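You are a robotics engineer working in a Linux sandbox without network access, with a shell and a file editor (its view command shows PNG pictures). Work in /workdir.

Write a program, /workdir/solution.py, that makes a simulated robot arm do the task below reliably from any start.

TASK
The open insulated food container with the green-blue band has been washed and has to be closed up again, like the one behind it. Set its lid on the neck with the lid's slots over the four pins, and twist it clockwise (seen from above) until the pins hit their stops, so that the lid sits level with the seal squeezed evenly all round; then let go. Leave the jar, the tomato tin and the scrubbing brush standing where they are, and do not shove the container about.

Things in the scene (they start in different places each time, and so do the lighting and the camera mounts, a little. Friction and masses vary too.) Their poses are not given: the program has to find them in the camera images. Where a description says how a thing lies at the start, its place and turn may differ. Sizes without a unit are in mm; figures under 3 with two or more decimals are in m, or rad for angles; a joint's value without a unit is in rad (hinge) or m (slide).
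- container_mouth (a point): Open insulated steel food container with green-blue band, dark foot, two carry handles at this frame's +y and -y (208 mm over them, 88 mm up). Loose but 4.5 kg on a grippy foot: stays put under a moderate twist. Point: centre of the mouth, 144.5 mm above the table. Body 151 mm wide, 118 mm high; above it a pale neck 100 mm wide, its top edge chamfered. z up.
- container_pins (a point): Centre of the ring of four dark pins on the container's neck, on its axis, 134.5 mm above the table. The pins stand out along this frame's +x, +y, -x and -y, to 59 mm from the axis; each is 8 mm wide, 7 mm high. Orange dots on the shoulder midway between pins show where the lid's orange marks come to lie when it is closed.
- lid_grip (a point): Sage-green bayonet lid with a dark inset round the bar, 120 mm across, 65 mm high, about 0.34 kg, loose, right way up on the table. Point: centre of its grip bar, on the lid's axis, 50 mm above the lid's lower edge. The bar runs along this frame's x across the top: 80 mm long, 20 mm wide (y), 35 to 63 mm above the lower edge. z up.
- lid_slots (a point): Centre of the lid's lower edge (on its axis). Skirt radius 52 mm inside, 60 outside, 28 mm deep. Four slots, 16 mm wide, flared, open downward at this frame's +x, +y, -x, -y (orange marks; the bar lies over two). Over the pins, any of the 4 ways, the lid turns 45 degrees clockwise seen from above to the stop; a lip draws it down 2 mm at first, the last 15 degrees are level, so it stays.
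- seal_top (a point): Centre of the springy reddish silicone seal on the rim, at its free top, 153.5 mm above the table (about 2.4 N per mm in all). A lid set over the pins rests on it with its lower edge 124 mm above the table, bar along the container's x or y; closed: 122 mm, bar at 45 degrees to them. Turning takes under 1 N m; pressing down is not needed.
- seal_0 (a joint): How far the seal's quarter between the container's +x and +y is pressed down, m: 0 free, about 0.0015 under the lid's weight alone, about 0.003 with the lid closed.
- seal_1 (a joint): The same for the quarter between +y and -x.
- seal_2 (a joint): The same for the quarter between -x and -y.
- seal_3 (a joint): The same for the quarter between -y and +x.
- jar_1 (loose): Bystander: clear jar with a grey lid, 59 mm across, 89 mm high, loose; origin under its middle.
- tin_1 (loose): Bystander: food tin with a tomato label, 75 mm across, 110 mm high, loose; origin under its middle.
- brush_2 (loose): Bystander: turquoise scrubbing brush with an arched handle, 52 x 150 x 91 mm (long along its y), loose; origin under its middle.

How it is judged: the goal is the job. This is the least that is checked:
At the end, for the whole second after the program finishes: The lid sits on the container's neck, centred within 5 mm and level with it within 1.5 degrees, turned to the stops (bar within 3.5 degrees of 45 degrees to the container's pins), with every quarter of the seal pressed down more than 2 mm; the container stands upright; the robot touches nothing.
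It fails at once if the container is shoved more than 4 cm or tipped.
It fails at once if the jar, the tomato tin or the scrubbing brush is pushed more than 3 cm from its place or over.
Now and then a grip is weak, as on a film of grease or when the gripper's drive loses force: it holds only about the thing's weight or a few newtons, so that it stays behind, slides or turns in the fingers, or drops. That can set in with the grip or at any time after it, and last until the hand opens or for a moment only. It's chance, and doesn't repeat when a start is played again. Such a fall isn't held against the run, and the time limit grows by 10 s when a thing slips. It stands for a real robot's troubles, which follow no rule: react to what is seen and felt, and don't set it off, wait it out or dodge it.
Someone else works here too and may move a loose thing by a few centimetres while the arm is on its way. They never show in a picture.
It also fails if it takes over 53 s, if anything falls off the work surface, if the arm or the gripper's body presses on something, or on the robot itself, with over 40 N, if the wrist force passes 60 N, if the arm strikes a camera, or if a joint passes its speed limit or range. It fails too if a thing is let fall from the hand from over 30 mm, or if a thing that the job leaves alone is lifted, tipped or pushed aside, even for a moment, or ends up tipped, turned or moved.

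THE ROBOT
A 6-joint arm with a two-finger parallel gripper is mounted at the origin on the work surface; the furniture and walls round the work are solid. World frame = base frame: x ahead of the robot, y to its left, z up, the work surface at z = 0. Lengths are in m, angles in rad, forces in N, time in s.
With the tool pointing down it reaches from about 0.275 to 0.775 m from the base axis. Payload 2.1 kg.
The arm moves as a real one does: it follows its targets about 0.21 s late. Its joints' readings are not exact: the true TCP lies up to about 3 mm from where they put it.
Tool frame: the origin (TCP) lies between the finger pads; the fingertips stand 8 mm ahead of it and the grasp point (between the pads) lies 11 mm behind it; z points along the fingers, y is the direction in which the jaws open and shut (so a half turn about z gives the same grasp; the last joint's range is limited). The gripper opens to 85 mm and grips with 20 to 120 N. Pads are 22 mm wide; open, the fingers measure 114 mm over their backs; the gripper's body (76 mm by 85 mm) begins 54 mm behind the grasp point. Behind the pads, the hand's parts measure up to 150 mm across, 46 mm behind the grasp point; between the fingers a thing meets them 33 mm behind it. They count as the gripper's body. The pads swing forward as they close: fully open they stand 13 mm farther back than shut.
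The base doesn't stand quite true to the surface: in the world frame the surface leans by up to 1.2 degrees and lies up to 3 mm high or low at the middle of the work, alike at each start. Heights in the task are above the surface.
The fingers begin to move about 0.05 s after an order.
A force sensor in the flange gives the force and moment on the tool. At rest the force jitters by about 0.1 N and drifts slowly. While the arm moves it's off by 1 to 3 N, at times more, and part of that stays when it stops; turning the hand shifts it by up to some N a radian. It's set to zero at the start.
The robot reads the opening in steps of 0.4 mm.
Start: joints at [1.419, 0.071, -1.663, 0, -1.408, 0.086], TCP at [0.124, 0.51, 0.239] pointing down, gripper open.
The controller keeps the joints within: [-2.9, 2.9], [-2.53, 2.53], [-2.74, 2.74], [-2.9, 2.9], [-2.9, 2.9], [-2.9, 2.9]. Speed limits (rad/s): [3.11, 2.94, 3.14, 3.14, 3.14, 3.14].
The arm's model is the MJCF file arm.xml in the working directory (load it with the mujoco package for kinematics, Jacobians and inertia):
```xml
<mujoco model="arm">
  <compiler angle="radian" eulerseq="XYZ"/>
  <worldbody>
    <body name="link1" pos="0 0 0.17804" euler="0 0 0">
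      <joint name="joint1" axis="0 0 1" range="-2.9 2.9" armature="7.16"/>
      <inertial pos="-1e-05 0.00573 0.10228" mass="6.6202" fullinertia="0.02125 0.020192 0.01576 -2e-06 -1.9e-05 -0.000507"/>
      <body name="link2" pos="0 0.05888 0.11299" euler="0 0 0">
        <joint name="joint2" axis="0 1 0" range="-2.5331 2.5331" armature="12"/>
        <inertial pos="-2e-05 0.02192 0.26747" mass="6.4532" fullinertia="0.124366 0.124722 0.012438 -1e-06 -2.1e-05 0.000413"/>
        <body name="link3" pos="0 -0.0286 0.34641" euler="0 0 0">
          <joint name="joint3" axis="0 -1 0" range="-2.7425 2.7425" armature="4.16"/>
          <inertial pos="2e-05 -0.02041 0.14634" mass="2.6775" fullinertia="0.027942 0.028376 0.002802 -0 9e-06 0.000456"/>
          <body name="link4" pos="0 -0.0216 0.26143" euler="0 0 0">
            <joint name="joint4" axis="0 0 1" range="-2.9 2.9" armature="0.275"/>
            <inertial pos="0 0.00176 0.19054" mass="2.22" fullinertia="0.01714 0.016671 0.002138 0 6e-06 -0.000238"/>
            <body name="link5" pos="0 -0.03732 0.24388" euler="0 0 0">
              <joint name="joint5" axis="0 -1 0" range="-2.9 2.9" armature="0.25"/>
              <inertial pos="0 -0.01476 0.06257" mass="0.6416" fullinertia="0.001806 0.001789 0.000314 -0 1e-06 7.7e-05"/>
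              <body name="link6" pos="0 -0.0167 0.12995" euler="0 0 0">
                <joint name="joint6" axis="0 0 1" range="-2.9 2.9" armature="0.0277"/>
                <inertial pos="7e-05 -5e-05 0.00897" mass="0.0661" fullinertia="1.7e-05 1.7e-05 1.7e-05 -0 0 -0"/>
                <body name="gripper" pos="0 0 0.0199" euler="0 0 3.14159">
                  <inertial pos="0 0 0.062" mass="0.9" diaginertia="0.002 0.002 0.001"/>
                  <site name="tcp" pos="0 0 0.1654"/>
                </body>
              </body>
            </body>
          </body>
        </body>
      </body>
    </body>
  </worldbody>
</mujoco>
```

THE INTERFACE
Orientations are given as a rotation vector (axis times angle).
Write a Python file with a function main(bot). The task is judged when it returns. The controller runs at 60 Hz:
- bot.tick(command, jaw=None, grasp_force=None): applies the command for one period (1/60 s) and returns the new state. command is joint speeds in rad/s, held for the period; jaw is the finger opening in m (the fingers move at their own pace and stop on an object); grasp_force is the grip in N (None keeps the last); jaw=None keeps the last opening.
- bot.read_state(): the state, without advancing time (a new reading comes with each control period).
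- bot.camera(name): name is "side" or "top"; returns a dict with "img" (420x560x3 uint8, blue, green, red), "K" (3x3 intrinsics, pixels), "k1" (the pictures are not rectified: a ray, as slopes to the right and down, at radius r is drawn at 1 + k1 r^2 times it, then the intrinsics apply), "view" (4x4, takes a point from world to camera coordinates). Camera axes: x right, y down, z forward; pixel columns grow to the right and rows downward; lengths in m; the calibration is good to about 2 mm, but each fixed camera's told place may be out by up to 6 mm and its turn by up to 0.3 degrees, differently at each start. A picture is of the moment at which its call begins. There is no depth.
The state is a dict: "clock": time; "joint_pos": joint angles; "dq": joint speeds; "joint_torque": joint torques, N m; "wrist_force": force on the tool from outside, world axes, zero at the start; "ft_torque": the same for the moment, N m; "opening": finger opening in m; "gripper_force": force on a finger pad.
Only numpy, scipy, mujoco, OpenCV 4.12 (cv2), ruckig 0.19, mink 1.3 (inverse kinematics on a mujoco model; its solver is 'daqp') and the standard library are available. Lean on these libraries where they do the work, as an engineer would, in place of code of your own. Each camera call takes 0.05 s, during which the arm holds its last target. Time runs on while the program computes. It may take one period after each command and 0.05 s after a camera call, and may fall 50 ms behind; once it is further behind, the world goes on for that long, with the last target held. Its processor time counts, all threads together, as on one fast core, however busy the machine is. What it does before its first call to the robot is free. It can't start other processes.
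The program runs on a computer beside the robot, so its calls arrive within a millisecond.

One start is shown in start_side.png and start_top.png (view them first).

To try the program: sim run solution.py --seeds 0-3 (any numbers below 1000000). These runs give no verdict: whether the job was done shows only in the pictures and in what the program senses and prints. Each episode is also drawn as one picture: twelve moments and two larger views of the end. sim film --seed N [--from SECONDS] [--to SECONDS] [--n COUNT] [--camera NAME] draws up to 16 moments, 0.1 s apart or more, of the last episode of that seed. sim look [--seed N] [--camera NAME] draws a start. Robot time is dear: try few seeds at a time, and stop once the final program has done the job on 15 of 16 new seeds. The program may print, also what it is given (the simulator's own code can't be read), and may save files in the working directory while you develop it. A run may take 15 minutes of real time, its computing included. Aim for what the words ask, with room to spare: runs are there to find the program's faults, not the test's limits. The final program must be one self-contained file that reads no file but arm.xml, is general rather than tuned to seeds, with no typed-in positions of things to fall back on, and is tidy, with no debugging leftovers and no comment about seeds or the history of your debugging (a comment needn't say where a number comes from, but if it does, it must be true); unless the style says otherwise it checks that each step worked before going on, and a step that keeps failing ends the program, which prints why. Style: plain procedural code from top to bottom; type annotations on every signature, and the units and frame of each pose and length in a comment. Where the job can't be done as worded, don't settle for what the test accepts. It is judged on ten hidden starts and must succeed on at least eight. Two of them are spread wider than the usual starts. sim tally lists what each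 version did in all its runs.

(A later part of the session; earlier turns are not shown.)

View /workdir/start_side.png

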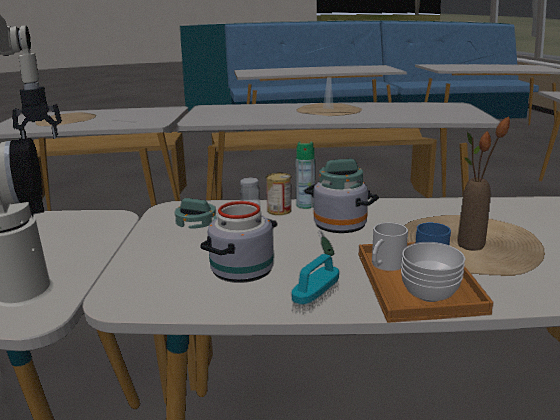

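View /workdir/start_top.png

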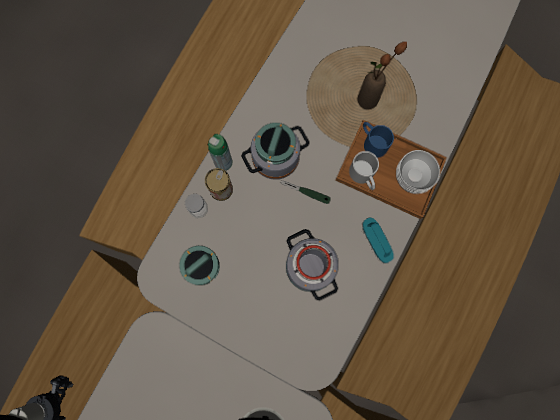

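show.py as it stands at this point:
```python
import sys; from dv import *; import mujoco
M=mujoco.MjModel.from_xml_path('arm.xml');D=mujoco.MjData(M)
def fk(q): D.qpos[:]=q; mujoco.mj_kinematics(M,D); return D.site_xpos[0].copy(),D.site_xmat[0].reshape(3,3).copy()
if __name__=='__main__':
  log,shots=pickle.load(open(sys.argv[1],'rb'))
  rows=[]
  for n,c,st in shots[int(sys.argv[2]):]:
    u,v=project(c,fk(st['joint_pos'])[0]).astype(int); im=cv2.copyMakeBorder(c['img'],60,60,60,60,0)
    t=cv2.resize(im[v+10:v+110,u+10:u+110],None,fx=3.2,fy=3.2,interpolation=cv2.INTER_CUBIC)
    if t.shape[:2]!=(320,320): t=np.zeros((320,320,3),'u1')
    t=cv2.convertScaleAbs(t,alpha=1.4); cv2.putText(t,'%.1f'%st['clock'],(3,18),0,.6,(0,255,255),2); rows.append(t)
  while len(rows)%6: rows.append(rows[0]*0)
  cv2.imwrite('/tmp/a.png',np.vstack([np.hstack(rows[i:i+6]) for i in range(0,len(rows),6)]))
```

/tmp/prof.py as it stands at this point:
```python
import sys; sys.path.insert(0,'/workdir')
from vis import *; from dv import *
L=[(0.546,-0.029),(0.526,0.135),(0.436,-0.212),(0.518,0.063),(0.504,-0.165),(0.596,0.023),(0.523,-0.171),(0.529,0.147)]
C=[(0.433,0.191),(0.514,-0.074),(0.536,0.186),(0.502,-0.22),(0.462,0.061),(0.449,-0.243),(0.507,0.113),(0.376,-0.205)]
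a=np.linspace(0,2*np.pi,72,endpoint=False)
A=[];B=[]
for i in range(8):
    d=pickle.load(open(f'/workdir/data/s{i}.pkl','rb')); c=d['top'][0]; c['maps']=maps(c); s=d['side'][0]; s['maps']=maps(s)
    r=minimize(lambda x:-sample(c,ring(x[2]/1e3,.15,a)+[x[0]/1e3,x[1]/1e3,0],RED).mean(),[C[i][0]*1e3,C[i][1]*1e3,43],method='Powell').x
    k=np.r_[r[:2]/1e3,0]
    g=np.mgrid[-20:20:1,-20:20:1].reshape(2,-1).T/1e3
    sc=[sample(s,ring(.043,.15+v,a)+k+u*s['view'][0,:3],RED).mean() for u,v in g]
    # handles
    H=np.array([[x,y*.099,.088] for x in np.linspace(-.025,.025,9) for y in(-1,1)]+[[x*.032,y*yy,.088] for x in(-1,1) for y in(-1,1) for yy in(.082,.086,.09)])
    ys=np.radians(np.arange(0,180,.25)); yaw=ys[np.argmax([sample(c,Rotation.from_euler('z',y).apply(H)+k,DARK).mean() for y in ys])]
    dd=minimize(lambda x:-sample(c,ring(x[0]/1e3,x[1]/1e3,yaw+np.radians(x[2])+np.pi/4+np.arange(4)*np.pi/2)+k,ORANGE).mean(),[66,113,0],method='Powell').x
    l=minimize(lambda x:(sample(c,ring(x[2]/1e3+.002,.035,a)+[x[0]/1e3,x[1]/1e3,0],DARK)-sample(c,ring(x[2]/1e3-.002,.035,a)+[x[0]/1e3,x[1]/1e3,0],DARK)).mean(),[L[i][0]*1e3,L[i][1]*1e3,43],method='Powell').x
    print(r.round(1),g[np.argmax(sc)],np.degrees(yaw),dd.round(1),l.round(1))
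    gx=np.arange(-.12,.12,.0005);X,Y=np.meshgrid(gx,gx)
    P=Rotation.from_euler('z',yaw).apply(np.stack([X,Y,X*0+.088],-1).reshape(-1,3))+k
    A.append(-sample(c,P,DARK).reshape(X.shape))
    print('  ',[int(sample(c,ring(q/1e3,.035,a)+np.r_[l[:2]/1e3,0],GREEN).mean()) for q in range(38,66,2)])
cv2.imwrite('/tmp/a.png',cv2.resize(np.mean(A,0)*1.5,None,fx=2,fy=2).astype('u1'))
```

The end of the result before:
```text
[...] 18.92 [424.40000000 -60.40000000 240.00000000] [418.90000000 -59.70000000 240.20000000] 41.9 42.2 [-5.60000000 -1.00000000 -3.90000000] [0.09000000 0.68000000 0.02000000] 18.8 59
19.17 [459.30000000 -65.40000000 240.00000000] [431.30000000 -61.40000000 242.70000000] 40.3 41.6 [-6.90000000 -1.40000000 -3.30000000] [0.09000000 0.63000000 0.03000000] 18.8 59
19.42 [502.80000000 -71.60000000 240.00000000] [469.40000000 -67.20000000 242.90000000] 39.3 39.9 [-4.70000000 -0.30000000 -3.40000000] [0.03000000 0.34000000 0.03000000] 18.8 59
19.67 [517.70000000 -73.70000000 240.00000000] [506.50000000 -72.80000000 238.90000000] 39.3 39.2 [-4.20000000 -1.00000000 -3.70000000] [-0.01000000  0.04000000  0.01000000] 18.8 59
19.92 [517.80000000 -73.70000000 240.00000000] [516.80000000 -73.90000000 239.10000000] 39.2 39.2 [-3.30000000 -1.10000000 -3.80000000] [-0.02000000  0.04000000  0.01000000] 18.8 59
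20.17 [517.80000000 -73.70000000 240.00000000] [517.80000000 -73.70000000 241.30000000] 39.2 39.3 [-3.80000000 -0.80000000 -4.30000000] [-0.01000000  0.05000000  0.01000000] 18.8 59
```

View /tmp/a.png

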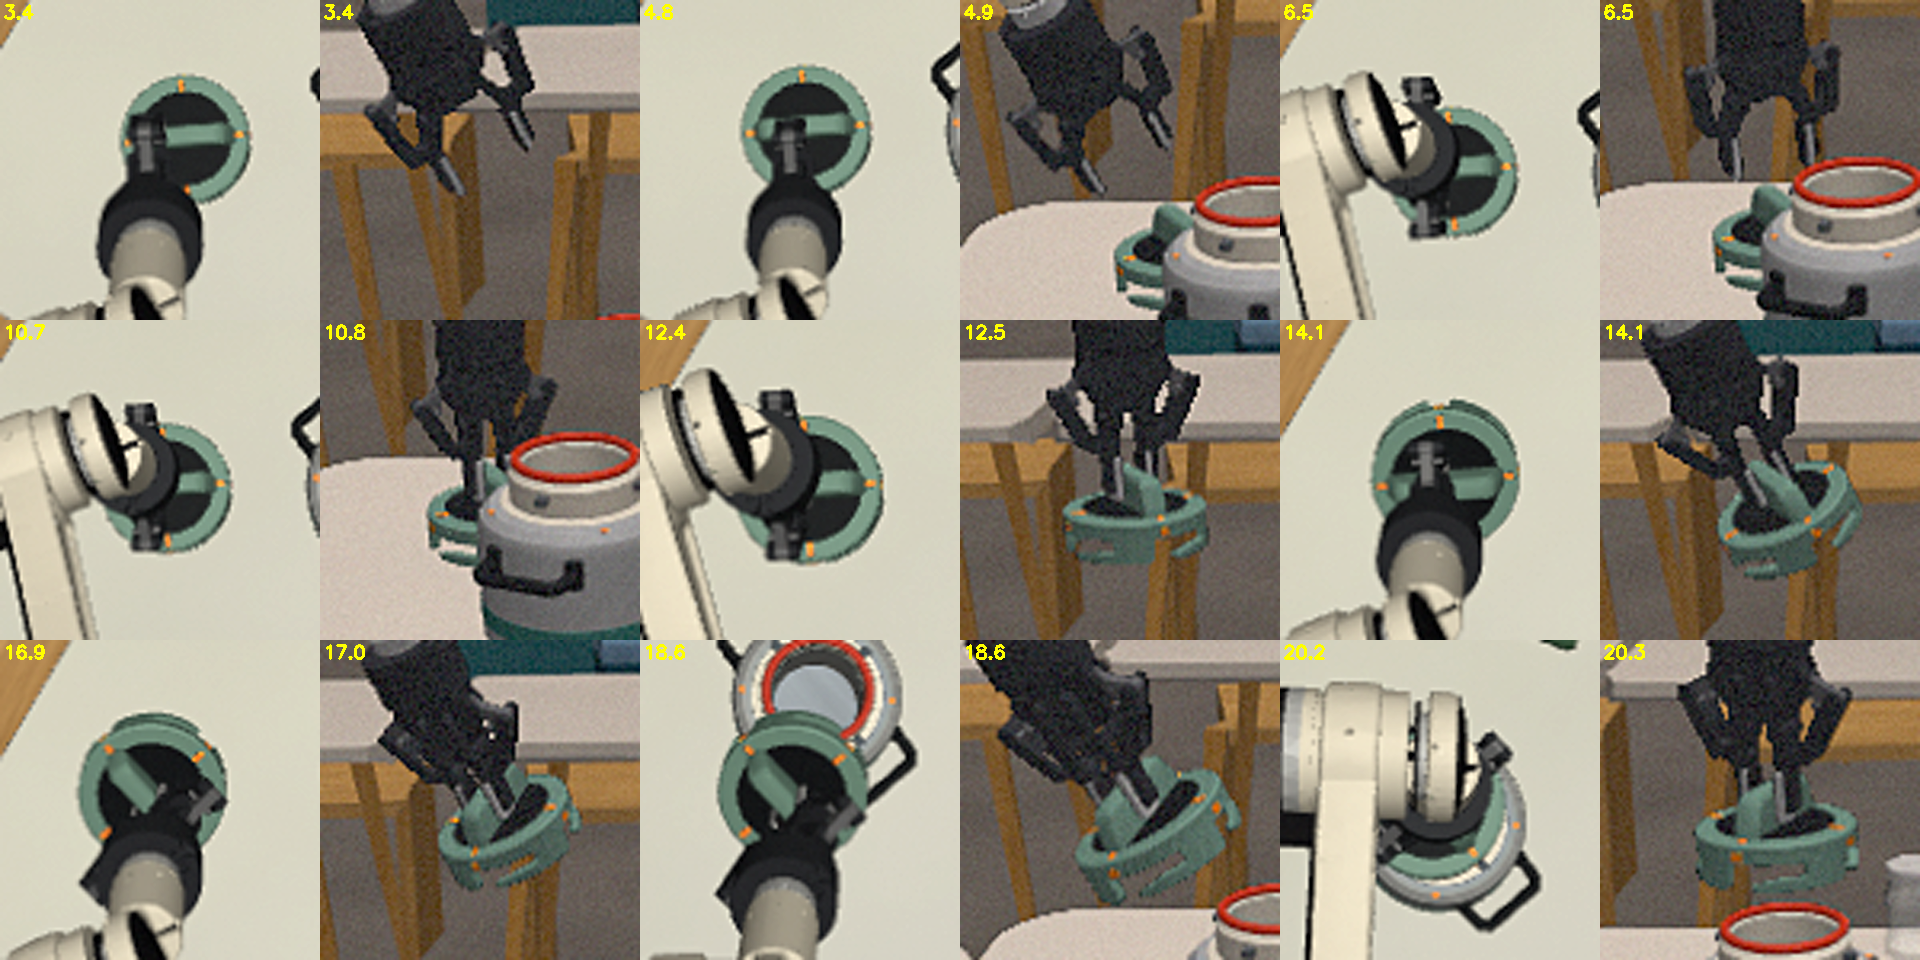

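```bash
cd /workdir; cat > solution.py <<'E'
"""Put the bayonet lid on the open food container and twist it shut.

The cameras are out by more than the lid's play on the neck, so each is zeroed on the lid in
the hand before the container's neck is aimed at. The wrist sensor guides every contact.

Units are m, rad, s, N and N m. A pose is [x, y, z, yaw, lean_x, lean_y] in the world frame: a
turn by yaw about z, then by the rotation vector (lean_x, lean_y, 0). The lid's pose is that of
the centre of its lower edge (x along the bar), the container's that of the centre of its foot
(x along a pin), the hand's that of the TCP (lean 0: pointing down; yaw: the tool's x axis).
"""
from dataclasses import dataclass
from itertools import product
from typing import Any, Callable, NamedTuple

import cv2
import mink
import mujoco
import numpy as np
from ruckig import InputParameter, Ruckig, Synchronization, Trajectory
from scipy.ndimage import map_coordinates, maximum_filter
from scipy.optimize import minimize
from scipy.spatial.transform import Rotation

Array = np.ndarray

# The lid, in its own frame (m).
LID_RADIUS = 0.060
INSET_RADIUS = 0.0445
LID_TOP = 0.035
BAR_TOP = 0.063
# The container, in its own frame (m).
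SEAL_RADIUS = 0.0444
SEAL_MIDDLE = 0.1495
LID_RESTING = 0.124           # height of the lid's lower edge, resting on the seal
LID_CLOSED = 0.122            # the same, closed
TWIST = np.pi / 4             # rad, clockwise from the slots to the stops

# The hand (m, N).
JAW_OPEN = 0.050
JAW_EMPTY = 0.012             # shut further than this, it holds no bar
JAW_PRISED = 0.024            # open further than this, it doesn't hold the bar flat
TIP_AHEAD = 0.006             # fingertips ahead of the TCP at JAW_OPEN
TIP_LIFT = 0.007              # rise from touching the lid's top to gripping
GRIP_HEIGHT = LID_TOP + TIP_AHEAD + TIP_LIFT    # TCP above the held lid's lower edge
GRIP_FORCE = 100.0
LOOSE_FORCE = 20.0

# Motion.
DT = 1 / 60                   # s
TRAVEL_Z = 0.25               # m, world height of the TCP at which the held lid clears the scene
LOOK_LEAN = 0.45              # rad, lean of the hand that lets the top camera see the lid
FEEL_SPEED = 0.016            # m/s, towards a contact
WRIST_RANGE = 2.7             # rad, usable range of the last joint
ATTEMPTS = 5

# Colour maps of a picture, and unit steps of a pose that move a thing's rim by about 1 mm.
GREEN, RED, DARK, ORANGE = range(4)
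X, Y, Z, YAW = np.diag([0.001, 0.001, 0.001, 0.017, 0.0, 0.0])[:4]
QUARTERS = np.arange(4) * np.pi / 2
LID_SEEN = 5.0                # least scores at which a fit counts as found
SEAL_SEEN = 15.0
HANDLES_SEEN = 15.0


class Retry(Exception):
    """A step did not work; the job can be taken up again after a fresh look."""


class Stop(Exception):
    """The job cannot go on."""


class Shot(NamedTuple):
    maps: Array               # GREEN, RED, DARK and ORANGE maps of the picture
    intrinsics: Array
    k1: float
    view: Array               # world to camera
    offset: Array             # the rig's entry for this camera (shared, so it stays current)


class Probes(NamedTuple):
    """A thing's look: its score is the weighted sum of colour map values at these points."""
    points: Array             # m, in the thing's frame
    channels: Array
    weights: Array


@dataclass
class Rig:
    bot: Any
    state: dict
    goal: Array               # commanded hand pose
    commanded: mink.Configuration
    measured: mink.Configuration
    task: mink.FrameTask
    offset: dict[str, Array]  # m, world: where each camera shows a point less where it is


@dataclass
class Scene:
    container: Array          # pose
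    top: Shot                 # the pictures in which the container was found
    side: Shot
    lid: Array | None = None  # pose
    spot: Array | None = None  # pose in which the lid last lay on the table


Model = Callable[[Shot, Array], Probes]


# ---------------------------------------------------------------- geometry

def rotation(poses: Array) -> Rotation:
    """Orientation in the world of one pose or of several."""
    return (Rotation.from_rotvec(poses[..., [4, 5, 3]] * [1, 1, 0])
            * Rotation.from_rotvec(poses[..., [4, 5, 3]] * [0, 0, 1]))


def shift(vector: Array) -> Array:
    """The change of pose that moves by a world vector (m)."""
    return np.r_[vector, 0.0, 0.0, 0.0]


def at_height(pose: Array, z: float) -> Array:
    """The pose moved to world height z (m)."""
    return np.r_[pose[:2], z, pose[3:]]


def wrap(angle: float, period: float) -> float:
    """The angle (rad) brought within half a period of zero."""
    return (angle + period / 2) % period - period / 2


def apart(a: Array, b: Array) -> float:
    """Horizontal distance (m) between two poses."""
    return float(np.linalg.norm(a[:2] - b[:2]))


def circle(radius: float, z: float, angles: Array) -> Array:
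    """Points (m) on a circle about the z axis."""
    return np.c_[radius * np.cos(angles), radius * np.sin(angles), np.full(len(angles), z)]


# ---------------------------------------------------------------- vision

def snap(rig: Rig, name: str) -> Shot:
    picture = rig.bot.camera(name)
    blue, green, red = cv2.split(cv2.GaussianBlur(picture["img"].astype(np.float32), (0, 0), 0.6))
    maps = np.stack([np.clip(green - red, -3, 30), np.clip(red - green, 0, 90),
                     -(blue + green + red) / 3, np.clip(red - blue, -10, 90)])
    return Shot(maps, np.asarray(picture["K"]), picture["k1"], np.asarray(picture["view"]),
                rig.offset[name])


def project(shot: Shot, points: Array) -> Array:
    """Pixels (column, row) of world points (m)."""
    local = (points + shot.offset) @ shot.view[:3, :3].T + shot.view[:3, 3]
    slopes = local[..., :2] / local[..., 2:]
    slopes = slopes * (1 + shot.k1 * np.sum(slopes ** 2, axis=-1, keepdims=True))
    return slopes @ shot.intrinsics[:2, :2].T + shot.intrinsics[:2, 2]


def to_camera(shot: Shot, pose: Array) -> Array:
    """World unit vector from a pose towards the camera."""
    ray = -shot.view[:3, :3].T @ shot.view[:3, 3] - pose[:3]
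    return ray / np.linalg.norm(ray)


def picture_axes(shot: Shot) -> list[Array]:
    """Unit steps of a pose to the right and down in the picture."""
    return [shift(0.001 * row) for row in shot.view[:2, :3]]


def blob(points: Array, channel: int, weight: float) -> Probes:
    """Probes that share a weight; points in m in the thing's frame."""
    count = len(points)
    return Probes(points, np.full(count, channel), np.full(count, weight / count))


def join(parts: list[Probes]) -> Probes:
    return Probes(*(np.concatenate(column) for column in zip(*parts)))


def edge(points: Array, along: Array, inward: Array, eye: Array, weight: float) -> Probes:
    """Probes a pixel to either side of an edge of the green (m and unit vectors, lid's frame)."""
    across = np.cross(along, eye)
    across *= 0.0025 * np.sign(np.sum(across * inward, axis=1, keepdims=True)) \
        / np.linalg.norm(across, axis=1, keepdims=True)
    return join([blob(points + across, GREEN, weight), blob(points - across, GREEN, -weight)])


def lid_model(shot: Shot, pose: Array) -> Probes:
    """The lid's outline, dark inset, bar and orange marks as the camera sees them at a pose."""
    eye = rotation(pose).inv().apply(to_camera(shot, pose))
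    angles = np.linspace(0, 2 * np.pi, 48, endpoint=False)
    out, along = circle(1, 0, angles), circle(1, 0, angles + np.pi / 2)
    up = np.array([0.0, 0.0, 1.0])
    far = out @ eye < 0.1
    marks = circle(0.051, LID_TOP, QUARTERS)
    parts = [edge(circle(INSET_RADIUS, LID_TOP, angles), along, out, eye, 0.5),
             edge(circle(LID_RADIUS - 0.0005, LID_TOP - 0.001, angles[far]), along[far], -out[far],
                  eye, 0.3),
             blob(marks, ORANGE, 0.08)]
    if eye[2] > 0.7:
        bar = np.outer(np.linspace(-0.03, 0.03, 9), [1, 0, 0]) + [0, 0, BAR_TOP - 0.008]
        for side in np.array([[0, 1, 0], [0, -1, 0]]):
            parts.append(edge(bar + 0.009 * side, np.tile([1.0, 0, 0], (9, 1)), -side, eye, 0.08))
    else:
        facing = np.arctan2(eye[1], eye[0])
        parts.append(edge(circle(LID_RADIUS, 0, angles[~far]), along[~far], up, eye, 0.3))
        for flank in circle(1, 0, facing + np.array([-np.pi / 2, np.pi / 2])):
            line = LID_RADIUS * flank + np.outer(np.linspace(0.020, 0.032, 5), up)
            parts.append(edge(line, np.tile(up, (5, 1)), -flank, eye, 0.1))
    return join(parts)


def seal_model(shot: Shot, pose: Array) -> Probes:
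    """The red seal, against the neck's outside and inside, in the container's frame."""
    angles = np.linspace(0, 2 * np.pi, 48, endpoint=False)
    return join([blob(circle(SEAL_RADIUS, SEAL_MIDDLE, angles), RED, 1.0),
                 blob(circle(0.015, SEAL_MIDDLE, angles[::6]), RED, -0.5),
                 blob(circle(0.050, SEAL_MIDDLE - 0.018, angles[::6]), RED, -0.1)])


def handles_model(shot: Shot, pose: Array) -> Probes:
    """The two dark handles and the orange dots on the shoulder, in the container's frame."""
    grips = np.array(list(product(np.linspace(-0.024, 0.024, 7), [-0.098, 0.098], [0.088])))
    legs = np.array(list(product([-0.032, 0.032], [-0.088, -0.082, 0.082, 0.088], [0.088])))
    return join([blob(grips, DARK, 0.5), blob(grips * [1, 1.12, 1], DARK, -0.5),
                 blob(legs, DARK, 0.5), blob(legs * [1.4, 1, 1], DARK, -0.5),
                 blob(circle(0.066, 0.114, QUARTERS + TWIST), ORANGE, 0.5)])


def scores(shot: Shot, probes: Probes, poses: Array) -> Array:
    """How well the picture shows the thing at each of several poses."""
    points = probes.points @ rotation(poses).as_matrix().transpose(0, 2, 1) + poses[:, None, :3]
    pixels = project(shot, points)
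    channels = np.broadcast_to(probes.channels, pixels.shape[:2])
    return map_coordinates(shot.maps, [channels, pixels[..., 1], pixels[..., 0]], order=1) \
        @ probes.weights


def fit(shots: list[Shot], model: Model, start: Array, axes: list[Array],
        spans: list[int]) -> tuple[Array, Array, float]:
    """Best pose start + steps @ axes: a grid over +-spans steps, then a local search.

    Returns the pose, the steps and the mean score.
    """
    basis = np.array(axes)

    def cost(steps: Array) -> Array:
        poses = start + np.atleast_2d(steps) @ basis
        return -np.mean([scores(shot, probes, poses) for shot, probes in views], axis=0).squeeze()

    views = [(shot, model(shot, start)) for shot in shots]
    grid = np.array(list(product(*(np.arange(-span, span + 1, 3.0) for span in spans))))
    steps = grid[np.argmin(cost(grid))]
    views = [(shot, model(shot, start + steps @ basis)) for shot in shots]
    simplex = steps + 1.5 * np.eye(len(axes) + 1, len(axes), -1)
    best = minimize(cost, steps, method="Nelder-Mead",
                    options={"initial_simplex": simplex, "xatol": 0.1, "fatol": 0.01})
    return start + best.x @ basis, best.x, -float(best.fun)


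def ring_places(shot: Shot, channel: int, z: float, inner: float, outer: float) -> list[Array]:
    """Poses at world z = 0 under the likeliest level rings of a colour at height z (m)."""
    cell = 0.003
    x, y = np.mgrid[0.15:0.95:cell, -0.55:0.55:cell]
    pixels = project(shot, np.dstack([x, y, np.full_like(x, z)])).astype(np.float32)
    plan = cv2.remap(shot.maps[channel], pixels, None, cv2.INTER_LINEAR)
    radius = cell * np.hypot(*np.mgrid[-25:26, -25:26])
    ring = (radius > inner) & (radius < outer)
    beside = (radius > inner - 0.012) & (radius < outer + 0.012) & ~ring
    match = cv2.filter2D(plan, -1, ring / ring.sum() - beside / beside.sum())
    peaks = np.flatnonzero(match == maximum_filter(match, 25))
    return [np.array([x.flat[i], y.flat[i], 0, 0, 0, 0])
            for i in peaks[np.argsort(-match.flat[peaks])[:3]]]


def find_container(top: Shot, known: Array | None) -> Array:
    """The open container's pose, by its seal; with the lid on, by its handles near a known pose."""
    places = ring_places(top, RED, SEAL_MIDDLE, SEAL_RADIUS - 0.005, SEAL_RADIUS + 0.005)
    pose = places[0] if known is None else at_height(places[0], known[2])
    pose, _, score = fit([top], seal_model, pose, [X, Y], [3, 3])
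    if score > SEAL_SEEN and (known is None or apart(pose, known) < 0.1):
        pose, _, score = fit([top], handles_model, pose, [YAW], [93])
    elif known is not None:
        pose, _, score = fit([top], handles_model, known, [X, Y, YAW], [30, 30, 9])
    else:
        raise Stop("no open container is in sight")
    if score < HANDLES_SEEN:
        raise Stop("the container's handles are not in sight")
    return pose


def find_lid(scene: Scene) -> Array:
    """The lid's pose, on the table or on the open container (its apparent size gives its height)."""
    top = scene.top
    for place in ring_places(top, GREEN, LID_TOP, INSET_RADIUS, LID_RADIUS):
        ray = to_camera(top, place)
        rise = shift(ray / ray[2])
        over_neck = place + (scene.container[2] + LID_RESTING) * rise
        on_neck = apart(over_neck, scene.container) < 0.06
        pose = over_neck if on_neck else place
        pose, _, _ = fit([top], lid_model, pose, [X, Y, YAW], [3, 3, 93])
        sized, _, score = fit([top], lid_model, pose, [X, Y, YAW, 0.02 * rise], [0, 0, 0, 6])
        if score > LID_SEEN and on_neck:
            return fit([top, scene.side], lid_model, pose, [X, Y, YAW, 0.001 * rise],
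                       [0, 0, 0, 30])[0]
        if score > LID_SEEN and sized[2] < LID_RESTING / 2:
            return pose
    raise Stop("the lid is nowhere to be seen lying right way up")


def look_at_container(rig: Rig, scene: Scene | None) -> Scene:
    """Take both pictures, with the arm out of the way, and find the container in them."""
    top, side = snap(rig, "top"), snap(rig, "side")
    if scene is None:
        return Scene(find_container(top, None), top, side)
    return Scene(find_container(top, scene.container), top, side, scene.lid, scene.spot)


def on_neck(scene: Scene) -> bool:
    return scene.lid[2] - scene.container[2] > LID_RESTING / 2


def seated(scene: Scene) -> bool:
    """Whether the lid is seen down on the seal, so with the pins in its slots."""
    return (apart(scene.lid, scene.container) < 0.005
            and abs(scene.lid[2] - scene.container[2] - LID_CLOSED) < 0.007)


def twist_left(scene: Scene) -> float:
    """Clockwise turn (rad) that the seated lid is seen to lack."""
    return wrap(scene.lid[3] - scene.container[3] + TWIST / 2, np.pi / 2) + TWIST / 2


# ---------------------------------------------------------------- motion

def connect(bot: Any) -> Rig:
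    model = mujoco.MjModel.from_xml_path("arm.xml")
    state = bot.read_state()
    commanded = mink.Configuration(model, np.asarray(state["joint_pos"]))
    tcp = commanded.get_transform_frame_to_world("tcp", "site").as_matrix()
    goal = np.r_[tcp[:3, 3], np.arctan2(tcp[1, 0], tcp[0, 0]), 0.0, 0.0]
    return Rig(bot, state, goal, commanded, mink.Configuration(model),
               mink.FrameTask("tcp", "site", 1.0, 0.3), {"top": np.zeros(3), "side": np.zeros(3)})


def hand(rig: Rig) -> Array:
    """The hand's pose: position and yaw as the joints read, lean as commanded."""
    rig.measured.update(np.asarray(rig.state["joint_pos"]))
    tcp = rig.measured.get_transform_frame_to_world("tcp", "site").as_matrix()
    x_axis = rotation(rig.goal).inv().apply(tcp[:3, 0])
    return np.r_[tcp[:3, 3], rig.goal[3] + np.arctan2(x_axis[1], x_axis[0]), rig.goal[4:]]


def wrench(rig: Rig) -> Array:
    """Force (N) and moment about the flange (N m) on the tool, world axes."""
    return np.r_[rig.state["wrist_force"], rig.state["ft_torque"]]


def step(rig: Rig, pose: Array, jaw: float | None = None, force: float | None = None) -> None:
    """Command a hand pose, and optionally an opening (m) and grip (N), for one period."""
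    attitude = mink.SO3.from_matrix(rotation(pose).as_matrix() @ np.diag([1.0, -1.0, -1.0]))
    rig.task.set_target(mink.SE3.from_rotation_and_translation(attitude, pose[:3]))
    speeds = mink.solve_ik(rig.commanded, [rig.task], DT, "daqp", damping=1e-6)
    speeds /= max(1.0, np.abs(speeds).max() / 2.4)
    rig.commanded.integrate_inplace(speeds, DT)
    rig.goal = pose
    rig.state = rig.bot.tick(speeds, jaw, force)


def hold(rig: Rig, seconds: float, jaw: float | None = None, force: float | None = None) -> Array:
    """Keep the hand's goal for a while; returns the mean wrench over the last 0.1 s."""
    readings = []
    for _ in range(round(seconds / DT)):
        step(rig, rig.goal, jaw, force)
        readings.append(wrench(rig))
    return np.mean(readings[-6:], axis=0)


def move(rig: Rig, pose: Array) -> None:
    """Move the hand to a pose, swinging round the base (radius and bearing change evenly)."""
    plan = InputParameter(6)
    plan.current_position, plan.target_position = (
        [np.hypot(p[0], p[1]), np.arctan2(p[1], p[0]), *p[2:]] for p in (rig.goal, pose))
    plan.max_velocity = [0.35, 0.9, 0.3, 1.7, 0.9, 0.9]
    plan.max_acceleration = [1.0, 2.0, 1.2, 4.5, 2.5, 2.5]
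    plan.max_jerk = [6.0, 12.0, 8.0, 25.0, 15.0, 15.0]
    plan.synchronization = Synchronization.Phase
    path = Trajectory(6)
    Ruckig(6).calculate(plan, path)
    for time in np.arange(DT, path.duration + DT, DT):
        radius, bearing, *rest = path.at_time(min(time, path.duration))[0]
        step(rig, np.r_[radius * np.cos(bearing), radius * np.sin(bearing), rest])


def leaning(place: Array, z: float, yaw: float, back: float) -> Array:
    """Hand pose at height z and `back` (m) short of a place, the wrist leaning to the base."""
    out = place[:2] / np.linalg.norm(place[:2])
    return np.r_[place[:2] - back * out, z, yaw, LOOK_LEAN * out[1], -LOOK_LEAN * out[0]]


def withdraw(rig: Rig) -> None:
    """Rise, then swing to the left of the work, out of both cameras' way."""
    move(rig, np.r_[rig.goal[:2], max(TRAVEL_Z, rig.goal[2]), rig.goal[3], 0.0, 0.0])
    bearing = 1.0             # rad about the base, at a radius of 0.42 m
    yaw = np.clip(rig.goal[3], bearing - WRIST_RANGE, bearing + WRIST_RANGE)
    move(rig, np.r_[circle(0.42, TRAVEL_Z, np.array([bearing]))[0], yaw, 0.0, 0.0])
    hold(rig, 0.2)


def sideways(load: Array) -> Array:
    """Horizontal world direction, sized in N m, in which a load's moment says to give way."""
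    return np.array([-load[4], load[3]])


def give_way(load: Array) -> Array:
    """One period's change of pose that eases a sideways load on the lid's skirt."""
    moment = sideways(load)
    excess = max(0.0, np.linalg.norm(moment) - 0.15)
    speed = min(0.003 * excess, 0.006)      # m/s
    return shift(np.r_[moment / (np.linalg.norm(moment) + 1e-9) * speed * DT, 0.0])


def feel_down(rig: Rig, floor: float, force: float, zero: Array, comply: bool) -> Array | None:
    """Sink until the wrist feels `force` (N) over the wrench `zero`, and stop at that height.

    Returns the largest load felt, or None if the TCP reached world height `floor` (m) first.
    """
    while (load := wrench(rig) - zero)[2] < force:
        if rig.goal[2] < floor:
            return None
        step(rig, rig.goal - shift(np.array([0, 0, FEEL_SPEED * DT])) + comply * give_way(load))
    stop = at_height(rig.goal, hand(rig)[2])
    loads = [load]
    for _ in range(12):
        step(rig, stop)
        loads.append(wrench(rig) - zero)
    return loads[np.argmax(np.array(loads)[:, 2])]


def check_grip(rig: Rig) -> None:
    if rig.state["opening"] < JAW_EMPTY:
        raise Retry("the lid is not in the fingers")
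    if rig.state["opening"] > JAW_PRISED:
        raise Retry("the bar does not lie flat between the fingers")


def release(rig: Rig) -> None:
    hold(rig, 0.5, JAW_OPEN)
    if rig.state["opening"] < JAW_OPEN - 0.01:
        raise Stop("the fingers do not open")


# ---------------------------------------------------------------- the steps of the job

def choose_yaws(rig: Rig, scene: Scene) -> tuple[float, float]:
    """Hand yaws (rad) for gripping the bar and for setting the slots over the pins.

    From the table they differ by at least 60 degrees, which zero_top_camera needs.
    """
    lid, container = scene.lid, scene.container
    grips = np.arctan2(lid[1], lid[0]) - np.array([1, -1]) * WRIST_RANGE
    places = np.arctan2(container[1], container[0]) - np.array([1, -1]) * WRIST_RANGE
    places[0] += TWIST + 0.2
    if on_neck(scene):
        grips = places
    least_turn = 0.0 if on_neck(scene) else np.pi / 3
    options = [(abs(grip - rig.goal[3]) + 2 * abs(place - grip), grip, place)
               for grip in lid[3] + np.pi * np.arange(-3, 4) if grips[0] < grip < grips[1]
               for place in container[3] + np.pi / 2 * np.arange(-6, 7)
               if places[0] < place < places[1] and abs(place - grip) >= least_turn]
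    return min(options)[1:]


def approach_lid(rig: Rig, scene: Scene, yaw: float) -> None:
    """Bring the open hand near the lid, leaning, and find the lid again: it may have been moved."""
    step(rig, rig.goal, JAW_OPEN)
    move(rig, leaning(scene.lid, TRAVEL_Z, yaw, 0.04))
    if not on_neck(scene):
        move(rig, at_height(rig.goal, 0.16))
    hold(rig, 0.3)
    top = snap(rig, "top")
    lid, _, score = fit([top], lid_model, scene.lid, [X, Y, YAW], [6, 6, 6])
    if score < LID_SEEN:
        lid, _, _ = fit([top], lid_model, scene.lid, [X, Y], [60, 60])
        lid, _, score = fit([top], lid_model, lid, [X, Y, YAW], [3, 3, 45])
    if score < LID_SEEN:
        raise Retry("the lid is no longer where it was")
    scene.lid = lid


def grip_lid(rig: Rig, scene: Scene, yaw: float) -> None:
    """Feel for the lid's top with the fingertips, rise a little and grip the bar."""
    lid = scene.lid
    yaw += wrap(lid[3] - yaw, np.pi)
    move(rig, np.r_[lid[:2], lid[2] + BAR_TOP + TIP_AHEAD + 0.012, yaw, 0.0, 0.0])
    touch = lid[2] + LID_TOP + TIP_AHEAD    # m, world height of the TCP
    if feel_down(rig, touch - 0.03, 4.5, hold(rig, 0.4), False) is None:
        raise Retry("the fingertips did not meet the lid")
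    if rig.goal[2] > touch + 0.016:
        raise Retry("the fingertips met something above the lid's top")
    move(rig, at_height(rig.goal, rig.goal[2] + TIP_LIFT))
    hold(rig, 0.15)
    hold(rig, 0.6, 0.0, GRIP_FORCE)
    if not on_neck(scene):
        scene.spot = at_height(rig.goal, rig.goal[2] - GRIP_HEIGHT)
    check_grip(rig)


def held_lid(hand_pose: Array, along_bar: float) -> Array:
    """The held lid's pose; its axis lies `along_bar` (m) from the TCP on the tool's x axis."""
    return hand_pose + shift(rotation(hand_pose).apply([along_bar, 0.0, -GRIP_HEIGHT]))


def zero_top_camera(rig: Rig, scene: Scene, yaw: float) -> float:
    """Lift the lid, turn it to `yaw` and look at it, to learn the top camera's offset.

    The offset's part along the bar is also by how much the grip is off centre. That part turns
    with the hand while the offset itself stays, so one picture gives both. Returns the distance
    (m) of the lid's axis from the TCP on the tool's x axis.
    """
    gripped = hand(rig)
    bar = rotation(gripped).apply([1.0, 0.0, 0.0])
    ray = to_camera(scene.top, scene.lid)
    centre = scene.lid[:3] + ray / ray[2] * (scene.spot[2] - scene.lid[2])
    along_bar = (centre - gripped[:3]) @ bar
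    z = gripped[2] + 0.08 if apart(gripped, scene.container) > 0.2 else TRAVEL_Z
    move(rig, at_height(rig.goal, z))
    move(rig, leaning(gripped, z, yaw, 0.02))
    hold(rig, 0.4)
    check_grip(rig)
    shown = hand(rig)
    turned_bar = rotation(shown).apply([1.0, 0.0, 0.0])
    axes = [axis - shift((axis[:3] @ bar) * turned_bar) for axis in (X, Y)]
    _, steps, score = fit([snap(rig, "top")], lid_model, held_lid(shown, along_bar), axes, [21, 21])
    error = np.r_[0.001 * steps, 0.0]
    if score < LID_SEEN or np.linalg.norm(rig.offset["top"] + error) > 0.02:
        raise Retry("the lid does not hang in the hand as it was gripped")
    rig.offset["top"] += error
    scene.container = scene.container - shift(error)
    return along_bar - error @ bar


def over_neck(container: Array, yaw: float, along_bar: float, height: float) -> Array:
    """Hand pose that holds the lid's lower edge `height` (m) over the container's foot, slots
    over the pins, at the fitting yaw nearest to `yaw`."""
    lid = np.r_[container[:2], container[2] + height, yaw + wrap(container[3] - yaw, np.pi / 2),
                0.0, 0.0]
    return 2 * lid - held_lid(lid, along_bar)


def aim_at_neck(rig: Rig, scene: Scene, yaw: float, along_bar: float) -> bool:
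    """Hold the lid over the neck, zero the side camera on it and locate the seal with both
    cameras. Returns False if the container has been moved since it was last looked at."""
    pose = over_neck(scene.container, yaw, along_bar, 0.0)
    move(rig, np.r_[rig.goal[:2], TRAVEL_Z, rig.goal[3], 0.0, 0.0])
    move(rig, at_height(pose, TRAVEL_Z))
    hold(rig, 0.4)
    check_grip(rig)
    side = snap(rig, "side")
    lid = held_lid(hand(rig), along_bar)
    axes = picture_axes(side)
    pitch = np.r_[0.0, 0.0, 0.0, 0.0, -np.sin(lid[3]), np.cos(lid[3])] * 0.017
    seen, steps, score = fit([side], lid_model, lid, axes + [pitch], [18, 24, 12])
    if score < LID_SEEN or np.linalg.norm(seen[4:]) > np.radians(5):
        raise Retry("the lid has slipped in the fingers")
    rig.offset["side"] += seen[:3] - lid[:3]
    before, _, _ = fit([scene.side], seal_model, scene.container, axes, [24, 36])
    _, steps, score = fit([side], seal_model, before, axes, [6, 6])
    if score < SEAL_SEEN or np.linalg.norm(steps) > 1.5:
        return False
    scene.container = fit([scene.top, scene.side], seal_model, at_height(scene.container, before[2]),
                          [X, Y, Z], [3, 3, 6])[0]
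    return True


def seat_lid(rig: Rig, scene: Scene, yaw: float, along_bar: float) -> Array | None:
    """Lower the lid until it squeezes the seal; if it lands on the rim, step towards the neck.

    Returns the wrench of the freely hanging lid, or None if the lid would not go down.
    """
    closed = over_neck(scene.container, yaw, along_bar, LID_CLOSED)
    move(rig, at_height(closed, closed[2] + 0.038))
    zero = hold(rig, 0.4)
    for _ in range(4):
        check_grip(rig)
        load = feel_down(rig, closed[2] - 0.012, 7.0, zero, True)
        check_grip(rig)
        if load is None:
            raise Retry("the lid met no seal")
        if rig.goal[2] < closed[2] + 0.006:
            return zero
        moment = sideways(load)
        move(rig, at_height(rig.goal, rig.goal[2] + 0.004))
        move(rig, rig.goal + shift(np.r_[0.0025 * moment / max(np.linalg.norm(moment), 0.2), 0.0]))
        hold(rig, 0.2)
    return None


def put_lid_on(rig: Rig, scene: Scene, yaw: float, along_bar: float) -> Array:
    """Seat the held lid on the neck; returns the wrench of the freely hanging lid."""
    for _ in range(3):
        if aim_at_neck(rig, scene, yaw, along_bar):
            zero = seat_lid(rig, scene, yaw, along_bar)
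            if zero is not None:
                return zero
        withdraw(rig)
        fresh = look_at_container(rig, scene)
        scene.container, scene.top, scene.side = fresh.container, fresh.top, fresh.side
    raise Retry("the lid would not go over the neck")


def twist_lid(rig: Rig, angle: float, along_bar: float, zero: Array) -> None:
    """Turn the seated lid clockwise about its own axis to the stops, due after `angle` (rad)."""
    lid = held_lid(rig.goal, along_bar)
    due = lid[3] - angle
    speed = 0.0               # rad/s
    while (load := wrench(rig) - zero)[5] < 1.3:
        if lid[3] < due - np.radians(12) or not JAW_EMPTY < rig.state["opening"] < JAW_PRISED:
            print("The twist ended without the stops being felt.")
            break
        speed = min(speed + 2.0 * DT, np.clip(3.0 * (lid[3] - due), 0.12, 0.5))
        lid = lid + give_way(load)
        lid[3] -= speed * DT
        lid[2] += 0.0002 * DT * (load[2] - np.clip(load[2], 2.0, 12.0))
        step(rig, 2 * lid - held_lid(lid, along_bar))
    hold(rig, 0.1)
    for _ in range(30):
        load = wrench(rig) - zero
        lid = lid + give_way(load)
        lid[3] += 0.05 * DT * max(0.0, load[5] - 0.3)
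        step(rig, 2 * lid - held_lid(lid, along_bar))


def put_lid_down(rig: Rig, scene: Scene) -> None:
    """Set the held lid back on the table, loosely gripped at the last so that it settles flat."""
    above = np.r_[scene.spot[:2], scene.spot[2] + GRIP_HEIGHT + 0.04, scene.spot[3], 0.0, 0.0]
    if apart(rig.goal, above) > 0.03:
        move(rig, np.r_[rig.goal[:2], TRAVEL_Z, rig.goal[3], 0.0, 0.0])
        move(rig, at_height(above, TRAVEL_Z))
    elif rig.goal[2] > above[2]:
        move(rig, at_height(above, rig.goal[2]))
    move(rig, at_height(above, min(above[2], rig.goal[2])))
    zero = hold(rig, 0.4)
    floor = scene.spot[2] + GRIP_HEIGHT - 0.015
    if rig.state["opening"] > JAW_EMPTY and feel_down(rig, floor, 4.5, zero, False) is not None:
        hold(rig, 0.1, force=LOOSE_FORCE)
        feel_down(rig, floor, 12.0, zero, False)


def close_lid(rig: Rig, scene: Scene) -> None:
    """Take the lid from wherever it lies to the stops. The hand may still hold it afterwards."""
    grip_yaw, place_yaw = choose_yaws(rig, scene)
    approach_lid(rig, scene, grip_yaw)
    grip_lid(rig, scene, grip_yaw)
    if seated(scene):
        twist_lid(rig, twist_left(scene), 0.0, hold(rig, 0.1))
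        return
    along_bar = 0.0 if on_neck(scene) else zero_top_camera(rig, scene, place_yaw)
    zero = put_lid_on(rig, scene, place_yaw, along_bar)
    twist_lid(rig, TWIST, along_bar, zero)


def main(bot: Any) -> None:
    rig = connect(bot)
    scene = None
    try:
        for attempt in range(ATTEMPTS + 1):
            scene = look_at_container(rig, scene)
            scene.lid = find_lid(scene)
            if seated(scene) and abs(twist_left(scene)) < np.radians(2.5):
                print("The lid is closed.")
                return
            if attempt == ATTEMPTS:
                raise Stop(f"the lid is not closed after {ATTEMPTS} attempts")
            try:
                close_lid(rig, scene)
            except Retry as why:
                print(f"Starting again: {why}.")
                if JAW_EMPTY < rig.state["opening"] < JAW_OPEN - 0.005 and not seated(scene):
                    put_lid_down(rig, scene)
            release(rig)
            withdraw(rig)
    except Stop as why:
        print(f"Stopped: {why}.")
E
cat > tv.py <<'E'
import pickle,time,numpy as np,solution as S, cv2
from types import SimpleNamespace as N
np.set_printoptions(suppress=True,linewidth=200,precision=2)
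def shot(c,name):
    rig=N(bot=N(camera=lambda n:c),offset={name:np.zeros(3)}); return S.snap(rig,name)
def fmt(p): return np.r_[p[:3]*1e3,np.degrees(p[3:])]
_fit=S.fit
def fit(shots,m,*a):
    t=time.time(); r=_fit(shots,m,*a); print('    ',m.__name__,len(shots),fmt(r[0]),r[1],'%.1f'%r[2],'%.0fms'%((time.time()-t)*1e3)); return r
S.fit=fit
if __name__=='__main__':
  for i in range(8):
    d=pickle.load(open(f'data/s{i}.pkl','rb')); top,side=shot(d['top'][0],'top'),shot(d['side'][0],'side')
    t=time.time(); sc=S.Scene(S.find_container(top,None),top,side); l=S.find_lid(sc); S.fit([side],S.seal_model,sc.container,S.picture_axes(side),[24,36]); print(i,fmt(sc.container),fmt(l),time.time()-t)
  from show import fk
  log,shots=pickle.load(open('data/run_793340.pkl','rb'))
  from scipy.spatial.transform import Rotation as R
  for n,c,st in shots[2:]:
    p,M=fk(st['joint_pos']); M=M@np.diag([1,-1,-1]); ax=np.cross([0,0,1],M[:,2]); rv=ax/np.linalg.norm(ax)*np.arccos(min(1,M[2,2])); Z=R.from_rotvec(-rv).as_matrix()@M
    h=np.r_[p,np.arctan2(Z[1,0],Z[0,0]),rv[:2]]; s=shot(c,n); print(n,st['clock'],fmt(h))
    if st['clock']<7:
        if n=='top': S.fit([s],S.lid_model,np.r_[.5277,.1366,0,np.radians(-87),0,0],[S.X,S.Y,S.YAW],[6,6,6])
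        continue
    l=S.held_lid(h,.007)
    if n=='top': S.fit([s],S.lid_model,l,[S.X,S.Y],[21,21])
    else: S.fit([s],S.lid_model,l,S.picture_axes(s)+[np.r_[0,0,0,0,-np.sin(l[3]),np.cos(l[3])]*.017],[18,24,12])
E
OMP_NUM_THREADS=1 python tv.py
```

```text
     seal_model 1 [433.49 190.71   0.     0.     0.     0.  ] [-1.51 -0.29] 79.1 8ms
     handles_model 1 [433.49 190.71   0.    22.51   0.     0.  ] [23.11] 170.0 6ms
     lid_model 1 [547.14 -27.81   0.   -53.19   0.     0.  ] [  1.14   0.19 -54.6 ] 20.2 54ms
     lid_model 1 [547.79 -27.86  -5.89 -53.32   0.     0.  ] [ 0.03 -0.13 -0.14 -0.29] 20.3 12ms
     seal_model 1 [429.2  193.77   2.04  22.51   0.     0.  ] [-5.3  -1.95] 67.1 12ms
0 [433.49 190.71   0.    22.51   0.     0.  ] [547.14 -27.81   0.   -53.19   0.     0.  ] 0.16757416725158691
     seal_model 1 [518.02 -73.66   0.     0.     0.     0.  ] [ 2.02 -0.66] 83.7 6ms
     handles_model 1 [518.02 -73.66   0.   -50.59   0.     0.  ] [-51.94] 161.6 4ms
     lid_model 1 [527.84 136.8    0.   -86.69   0.     0.  ] [ -0.16  -0.2  -89.  ] 19.2 43ms
     lid_model 1 [527.93 136.75   0.29 -86.7    0.     0.  ] [ 0.12 -0.02 -0.    0.01] 19.3 15ms
     seal_model 1 [527.24 -80.16  -4.04 -50.59   0.     0.  ] [11.29  4.02] 81.7 14ms
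1 [518.02 -73.66   0.   -50.59   0.     0.  ] [527.84 136.8    0.   -86.69   0.     0.  ] 0.1378307342529297
     seal_model 1 [539.83 189.62   0.     0.     0.     0.  ] [-0.17  1.62] 82.0 7ms
     handles_model 1 [539.83 189.62   0.    26.39   0.     0.  ] [27.09] 160.5 3ms
     lid_model 1 [ 436.71 -211.84    0.     86.56    0.      0.  ] [ 1.71 -0.84 88.86] 20.3 36ms
     lid_model 1 [ 437.17 -212.75   -9.37   86.61    0.      0.  ] [ 0.09 -0.01  0.05 -0.47] 20.4 11ms
     seal_model 1 [535.12 194.69   6.83  26.39   0.     0.  ] [-6.74 -7.01] 65.9 12ms
2 [539.83 189.62   0.    26.39   0.     0.  ] [ 436.71 -211.84    0.     86.56    0.      0.  ] 0.12463665008544922
     seal_model 1 [ 504.04 -220.63    0.      0.      0.      0.  ] [ 0.04 -0.63] 73.5 4ms
     handles_model 1 [ 504.04 -220.63    0.     90.4     0.      0.  ] [92.81] 162.3 3ms
     lid_model 1 [519.51  63.24   0.    -2.37   0.     0.  ] [ 0.51  1.24 -2.43] 20.2 49ms
     lid_model 1 [519.51  63.24   0.    -2.37   0.     0.  ] [0. 0. 0. 0.] 20.2 16ms
     seal_model 1 [ 503.67 -221.01   -1.36   90.4     0.      0.  ] [-0.17  1.45] 82.9 13ms
3 [ 504.04 -220.63    0.     90.4     0.      0.  ] [519.51  63.24   0.    -2.37   0.     0.  ] 0.13372039794921875
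     seal_model 1 [462.92  63.3    0.     0.     0.     0.  ] [0.92 1.3 ] 85.0 6ms
     handles_model 1 [462.92  63.3    0.    13.61   0.     0.  ] [13.97] 138.0 4ms
     lid_model 1 [ 505.35 -163.85    0.    -23.42    0.      0.  ] [  1.35  -0.85 -24.05] 20.9 44ms
     lid_model 1 [ 506.42 -164.76  -11.8   -23.53    0.      0.  ] [ 0.17 -0.09 -0.11 -0.59] 21.0 13ms
     seal_model 1 [466.89  61.13  -0.15  13.61   0.     0.  ] [4.52 0.18] 77.9 11ms
4 [462.92  63.3    0.    13.61   0.     0.  ] [ 505.35 -163.85    0.    -23.42    0.      0.  ] 0.1321549415588379
     seal_model 1 [ 451.86 -241.39    0.      0.      0.      0.  ] [-1.14 -0.39] 84.2 7ms
     handles_model 1 [ 451.86 -241.39    0.    -88.12    0.      0.  ] [-90.47] 131.9 3ms
     lid_model 1 [599.08  24.12   0.   -52.98   0.     0.  ] [  2.08   1.12 -54.4 ] 21.3 35ms
     lid_model 1 [599.98  24.44  -5.78 -52.84   0.     0.  ] [ 0.01  0.01  0.14 -0.29] 21.3 15ms
     seal_model 1 [ 451.27 -240.12    2.49  -88.12    0.      0.  ] [-1.18 -2.6 ] 86.1 14ms
5 [ 451.86 -241.39    0.    -88.12    0.      0.  ] [599.08  24.12   0.   -52.98   0.     0.  ] 0.12191629409790039
     seal_model 1 [509.33 114.89   0.     0.     0.     0.  ] [-0.67 -1.11] 69.0 6ms
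     handles_model 1 [509.33 114.89   0.   -19.36   0.     0.  ] [-19.88] 115.2 4ms
     lid_model 1 [ 525.61 -170.38    0.    -59.79    0.      0.  ] [  0.61  -1.38 -61.38] 18.1 41ms
     lid_model 1 [ 526.45 -170.8    -7.64  -59.77    0.      0.  ] [ 0.07  0.04  0.02 -0.38] 18.1 14ms
     seal_model 1 [513.98 116.03   8.41 -19.36   0.     0.  ] [ 3.52 -9.02] 75.3 12ms
6 [509.33 114.89   0.   -19.36   0.     0.  ] [ 525.61 -170.38    0.    -59.79    0.      0.  ] 0.1364743709564209
     seal_model 1 [ 377.68 -206.74    0.      0.      0.      0.  ] [-0.32  1.26] 85.8 6ms
     handles_model 1 [ 377.68 -206.74    0.     33.7     0.      0.  ] [34.59] 140.8 4ms
     lid_model 1 [531.43 150.31   0.   -61.12   0.     0.  ] [  0.43   1.31 -62.75] 22.5 39ms
     lid_model 1 [531.89 150.82  -3.93 -60.98   0.     0.  ] [ 0.08 -0.01  0.14 -0.2 ] 22.5 13ms
     seal_model 1 [ 374.04 -203.59    3.42   33.7     0.      0.  ] [-4.66 -3.64] 87.3 13ms
7 [ 377.68 -206.74    0.     33.7     0.      0.  ] [531.43 150.31   0.   -61.12   0.     0.  ] 0.12980103492736816
top 3.35 [489.06 127.1  240.38 -86.93   6.49 -24.99]
     lid_model 1 [528.22 136.8    0.   -86.66   0.     0.  ] [0.52 0.2  0.35] 14.8 20ms
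side 3.4 [489.08 126.99 240.4  -86.95   6.48 -24.99]
top 4.8333 [489.44 126.76 121.02 -87.01   6.5  -25.05]
     lid_model 1 [528.09 136.82   0.   -86.73   0.     0.  ] [0.39 0.22 0.28] 15.3 16ms
side 4.8833 [489.4  126.74 120.87 -87.     6.49 -25.04]
top 6.4667 [528.03 136.74  90.93 -86.99   0.03  -0.11]
     lid_model 1 [527.84 136.76   0.   -86.67   0.     0.  ] [0.14 0.16 0.34] 11.9 22ms
side 6.5167 [528.01 136.71  90.78 -86.99   0.02  -0.09]
top 10.7167 [528.12 136.71  49.62 -86.97   0.01  -0.04]
     lid_model 1 [524.97 136.34   1.62 -86.97   0.01  -0.04] [-3.56  6.61] 12.0 18ms
side 10.7667 [528.13 136.71  49.62 -86.97   0.01  -0.04]
     lid_model 1 [534.99 125.66  -0.13 -86.97  -1.09  -0.1 ] [ 7.65  1.66 -1.13] 9.5 151ms
top 12.4333 [527.76 136.59 239.94 -87.     0.    -0.  ]
     lid_model 1 [524.89 135.47 191.94 -87.     0.    -0.  ] [-3.24  5.86] 12.6 19ms
side 12.4833 [527.79 136.6  240.08 -87.     0.01  -0.01]
     lid_model 1 [533.25 125.69 189.1  -87.    -0.36  -0.03] [ 6.4   3.02 -0.38] 16.4 106ms
top 14.0667 [527.94 136.62 240.17 -87.01   6.46 -24.95]
     lid_model 1 [545.54 140.53 196.34 -87.01   6.46 -24.95] [-3.1   5.64] 12.7 19ms
side 14.1167 [527.94 136.63 240.26 -87.01   6.46 -24.97]
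     lid_model 1 [552.98 131.3  193.31 -87.01   6.48 -24.97] [5.59 3.2  0.02] 20.1 125ms
top 16.9167 [527.89 136.64 240.46  39.23   6.47 -25.  ]
     lid_model 1 [549.28 150.95 200.03  39.23   6.47 -25.  ] [-3.66  4.79] 12.5 20ms
side 16.9667 [527.89 136.65 240.47  39.24   6.47 -25.  ]
     lid_model 1 [557.36 142.18 196.17  39.24   4.85 -23.01] [5.87 3.99 2.64] 20.1 136ms
top 18.6 [419.1  -59.23 240.1   39.3   -3.61 -25.53]
     lid_model 1 [440.8  -52.23 198.94  39.3   -3.61 -25.53] [-3.92  5.42] 12.5 15ms
side 18.65 [419.06 -59.32 240.18  39.29  -3.62 -25.54]
     lid_model 1 [447.99 -60.79 195.96  39.29  -4.13 -24.91] [4.41 3.16 0.83] 18.5 127ms
top 20.2333 [517.86 -73.69 241.1   39.26  -0.02  -0.14]
     lid_model 1 [519.3  -64.39 193.11  39.26  -0.02  -0.14] [-4.1   4.89] 6.6 20ms
side 20.2833 [517.88 -73.71 240.9   39.26  -0.02  -0.11]
     lid_model 1 [527.59 -72.69 190.1   39.26  -0.99   1.07] [5.37 2.87 1.57] 19.0 126ms
```

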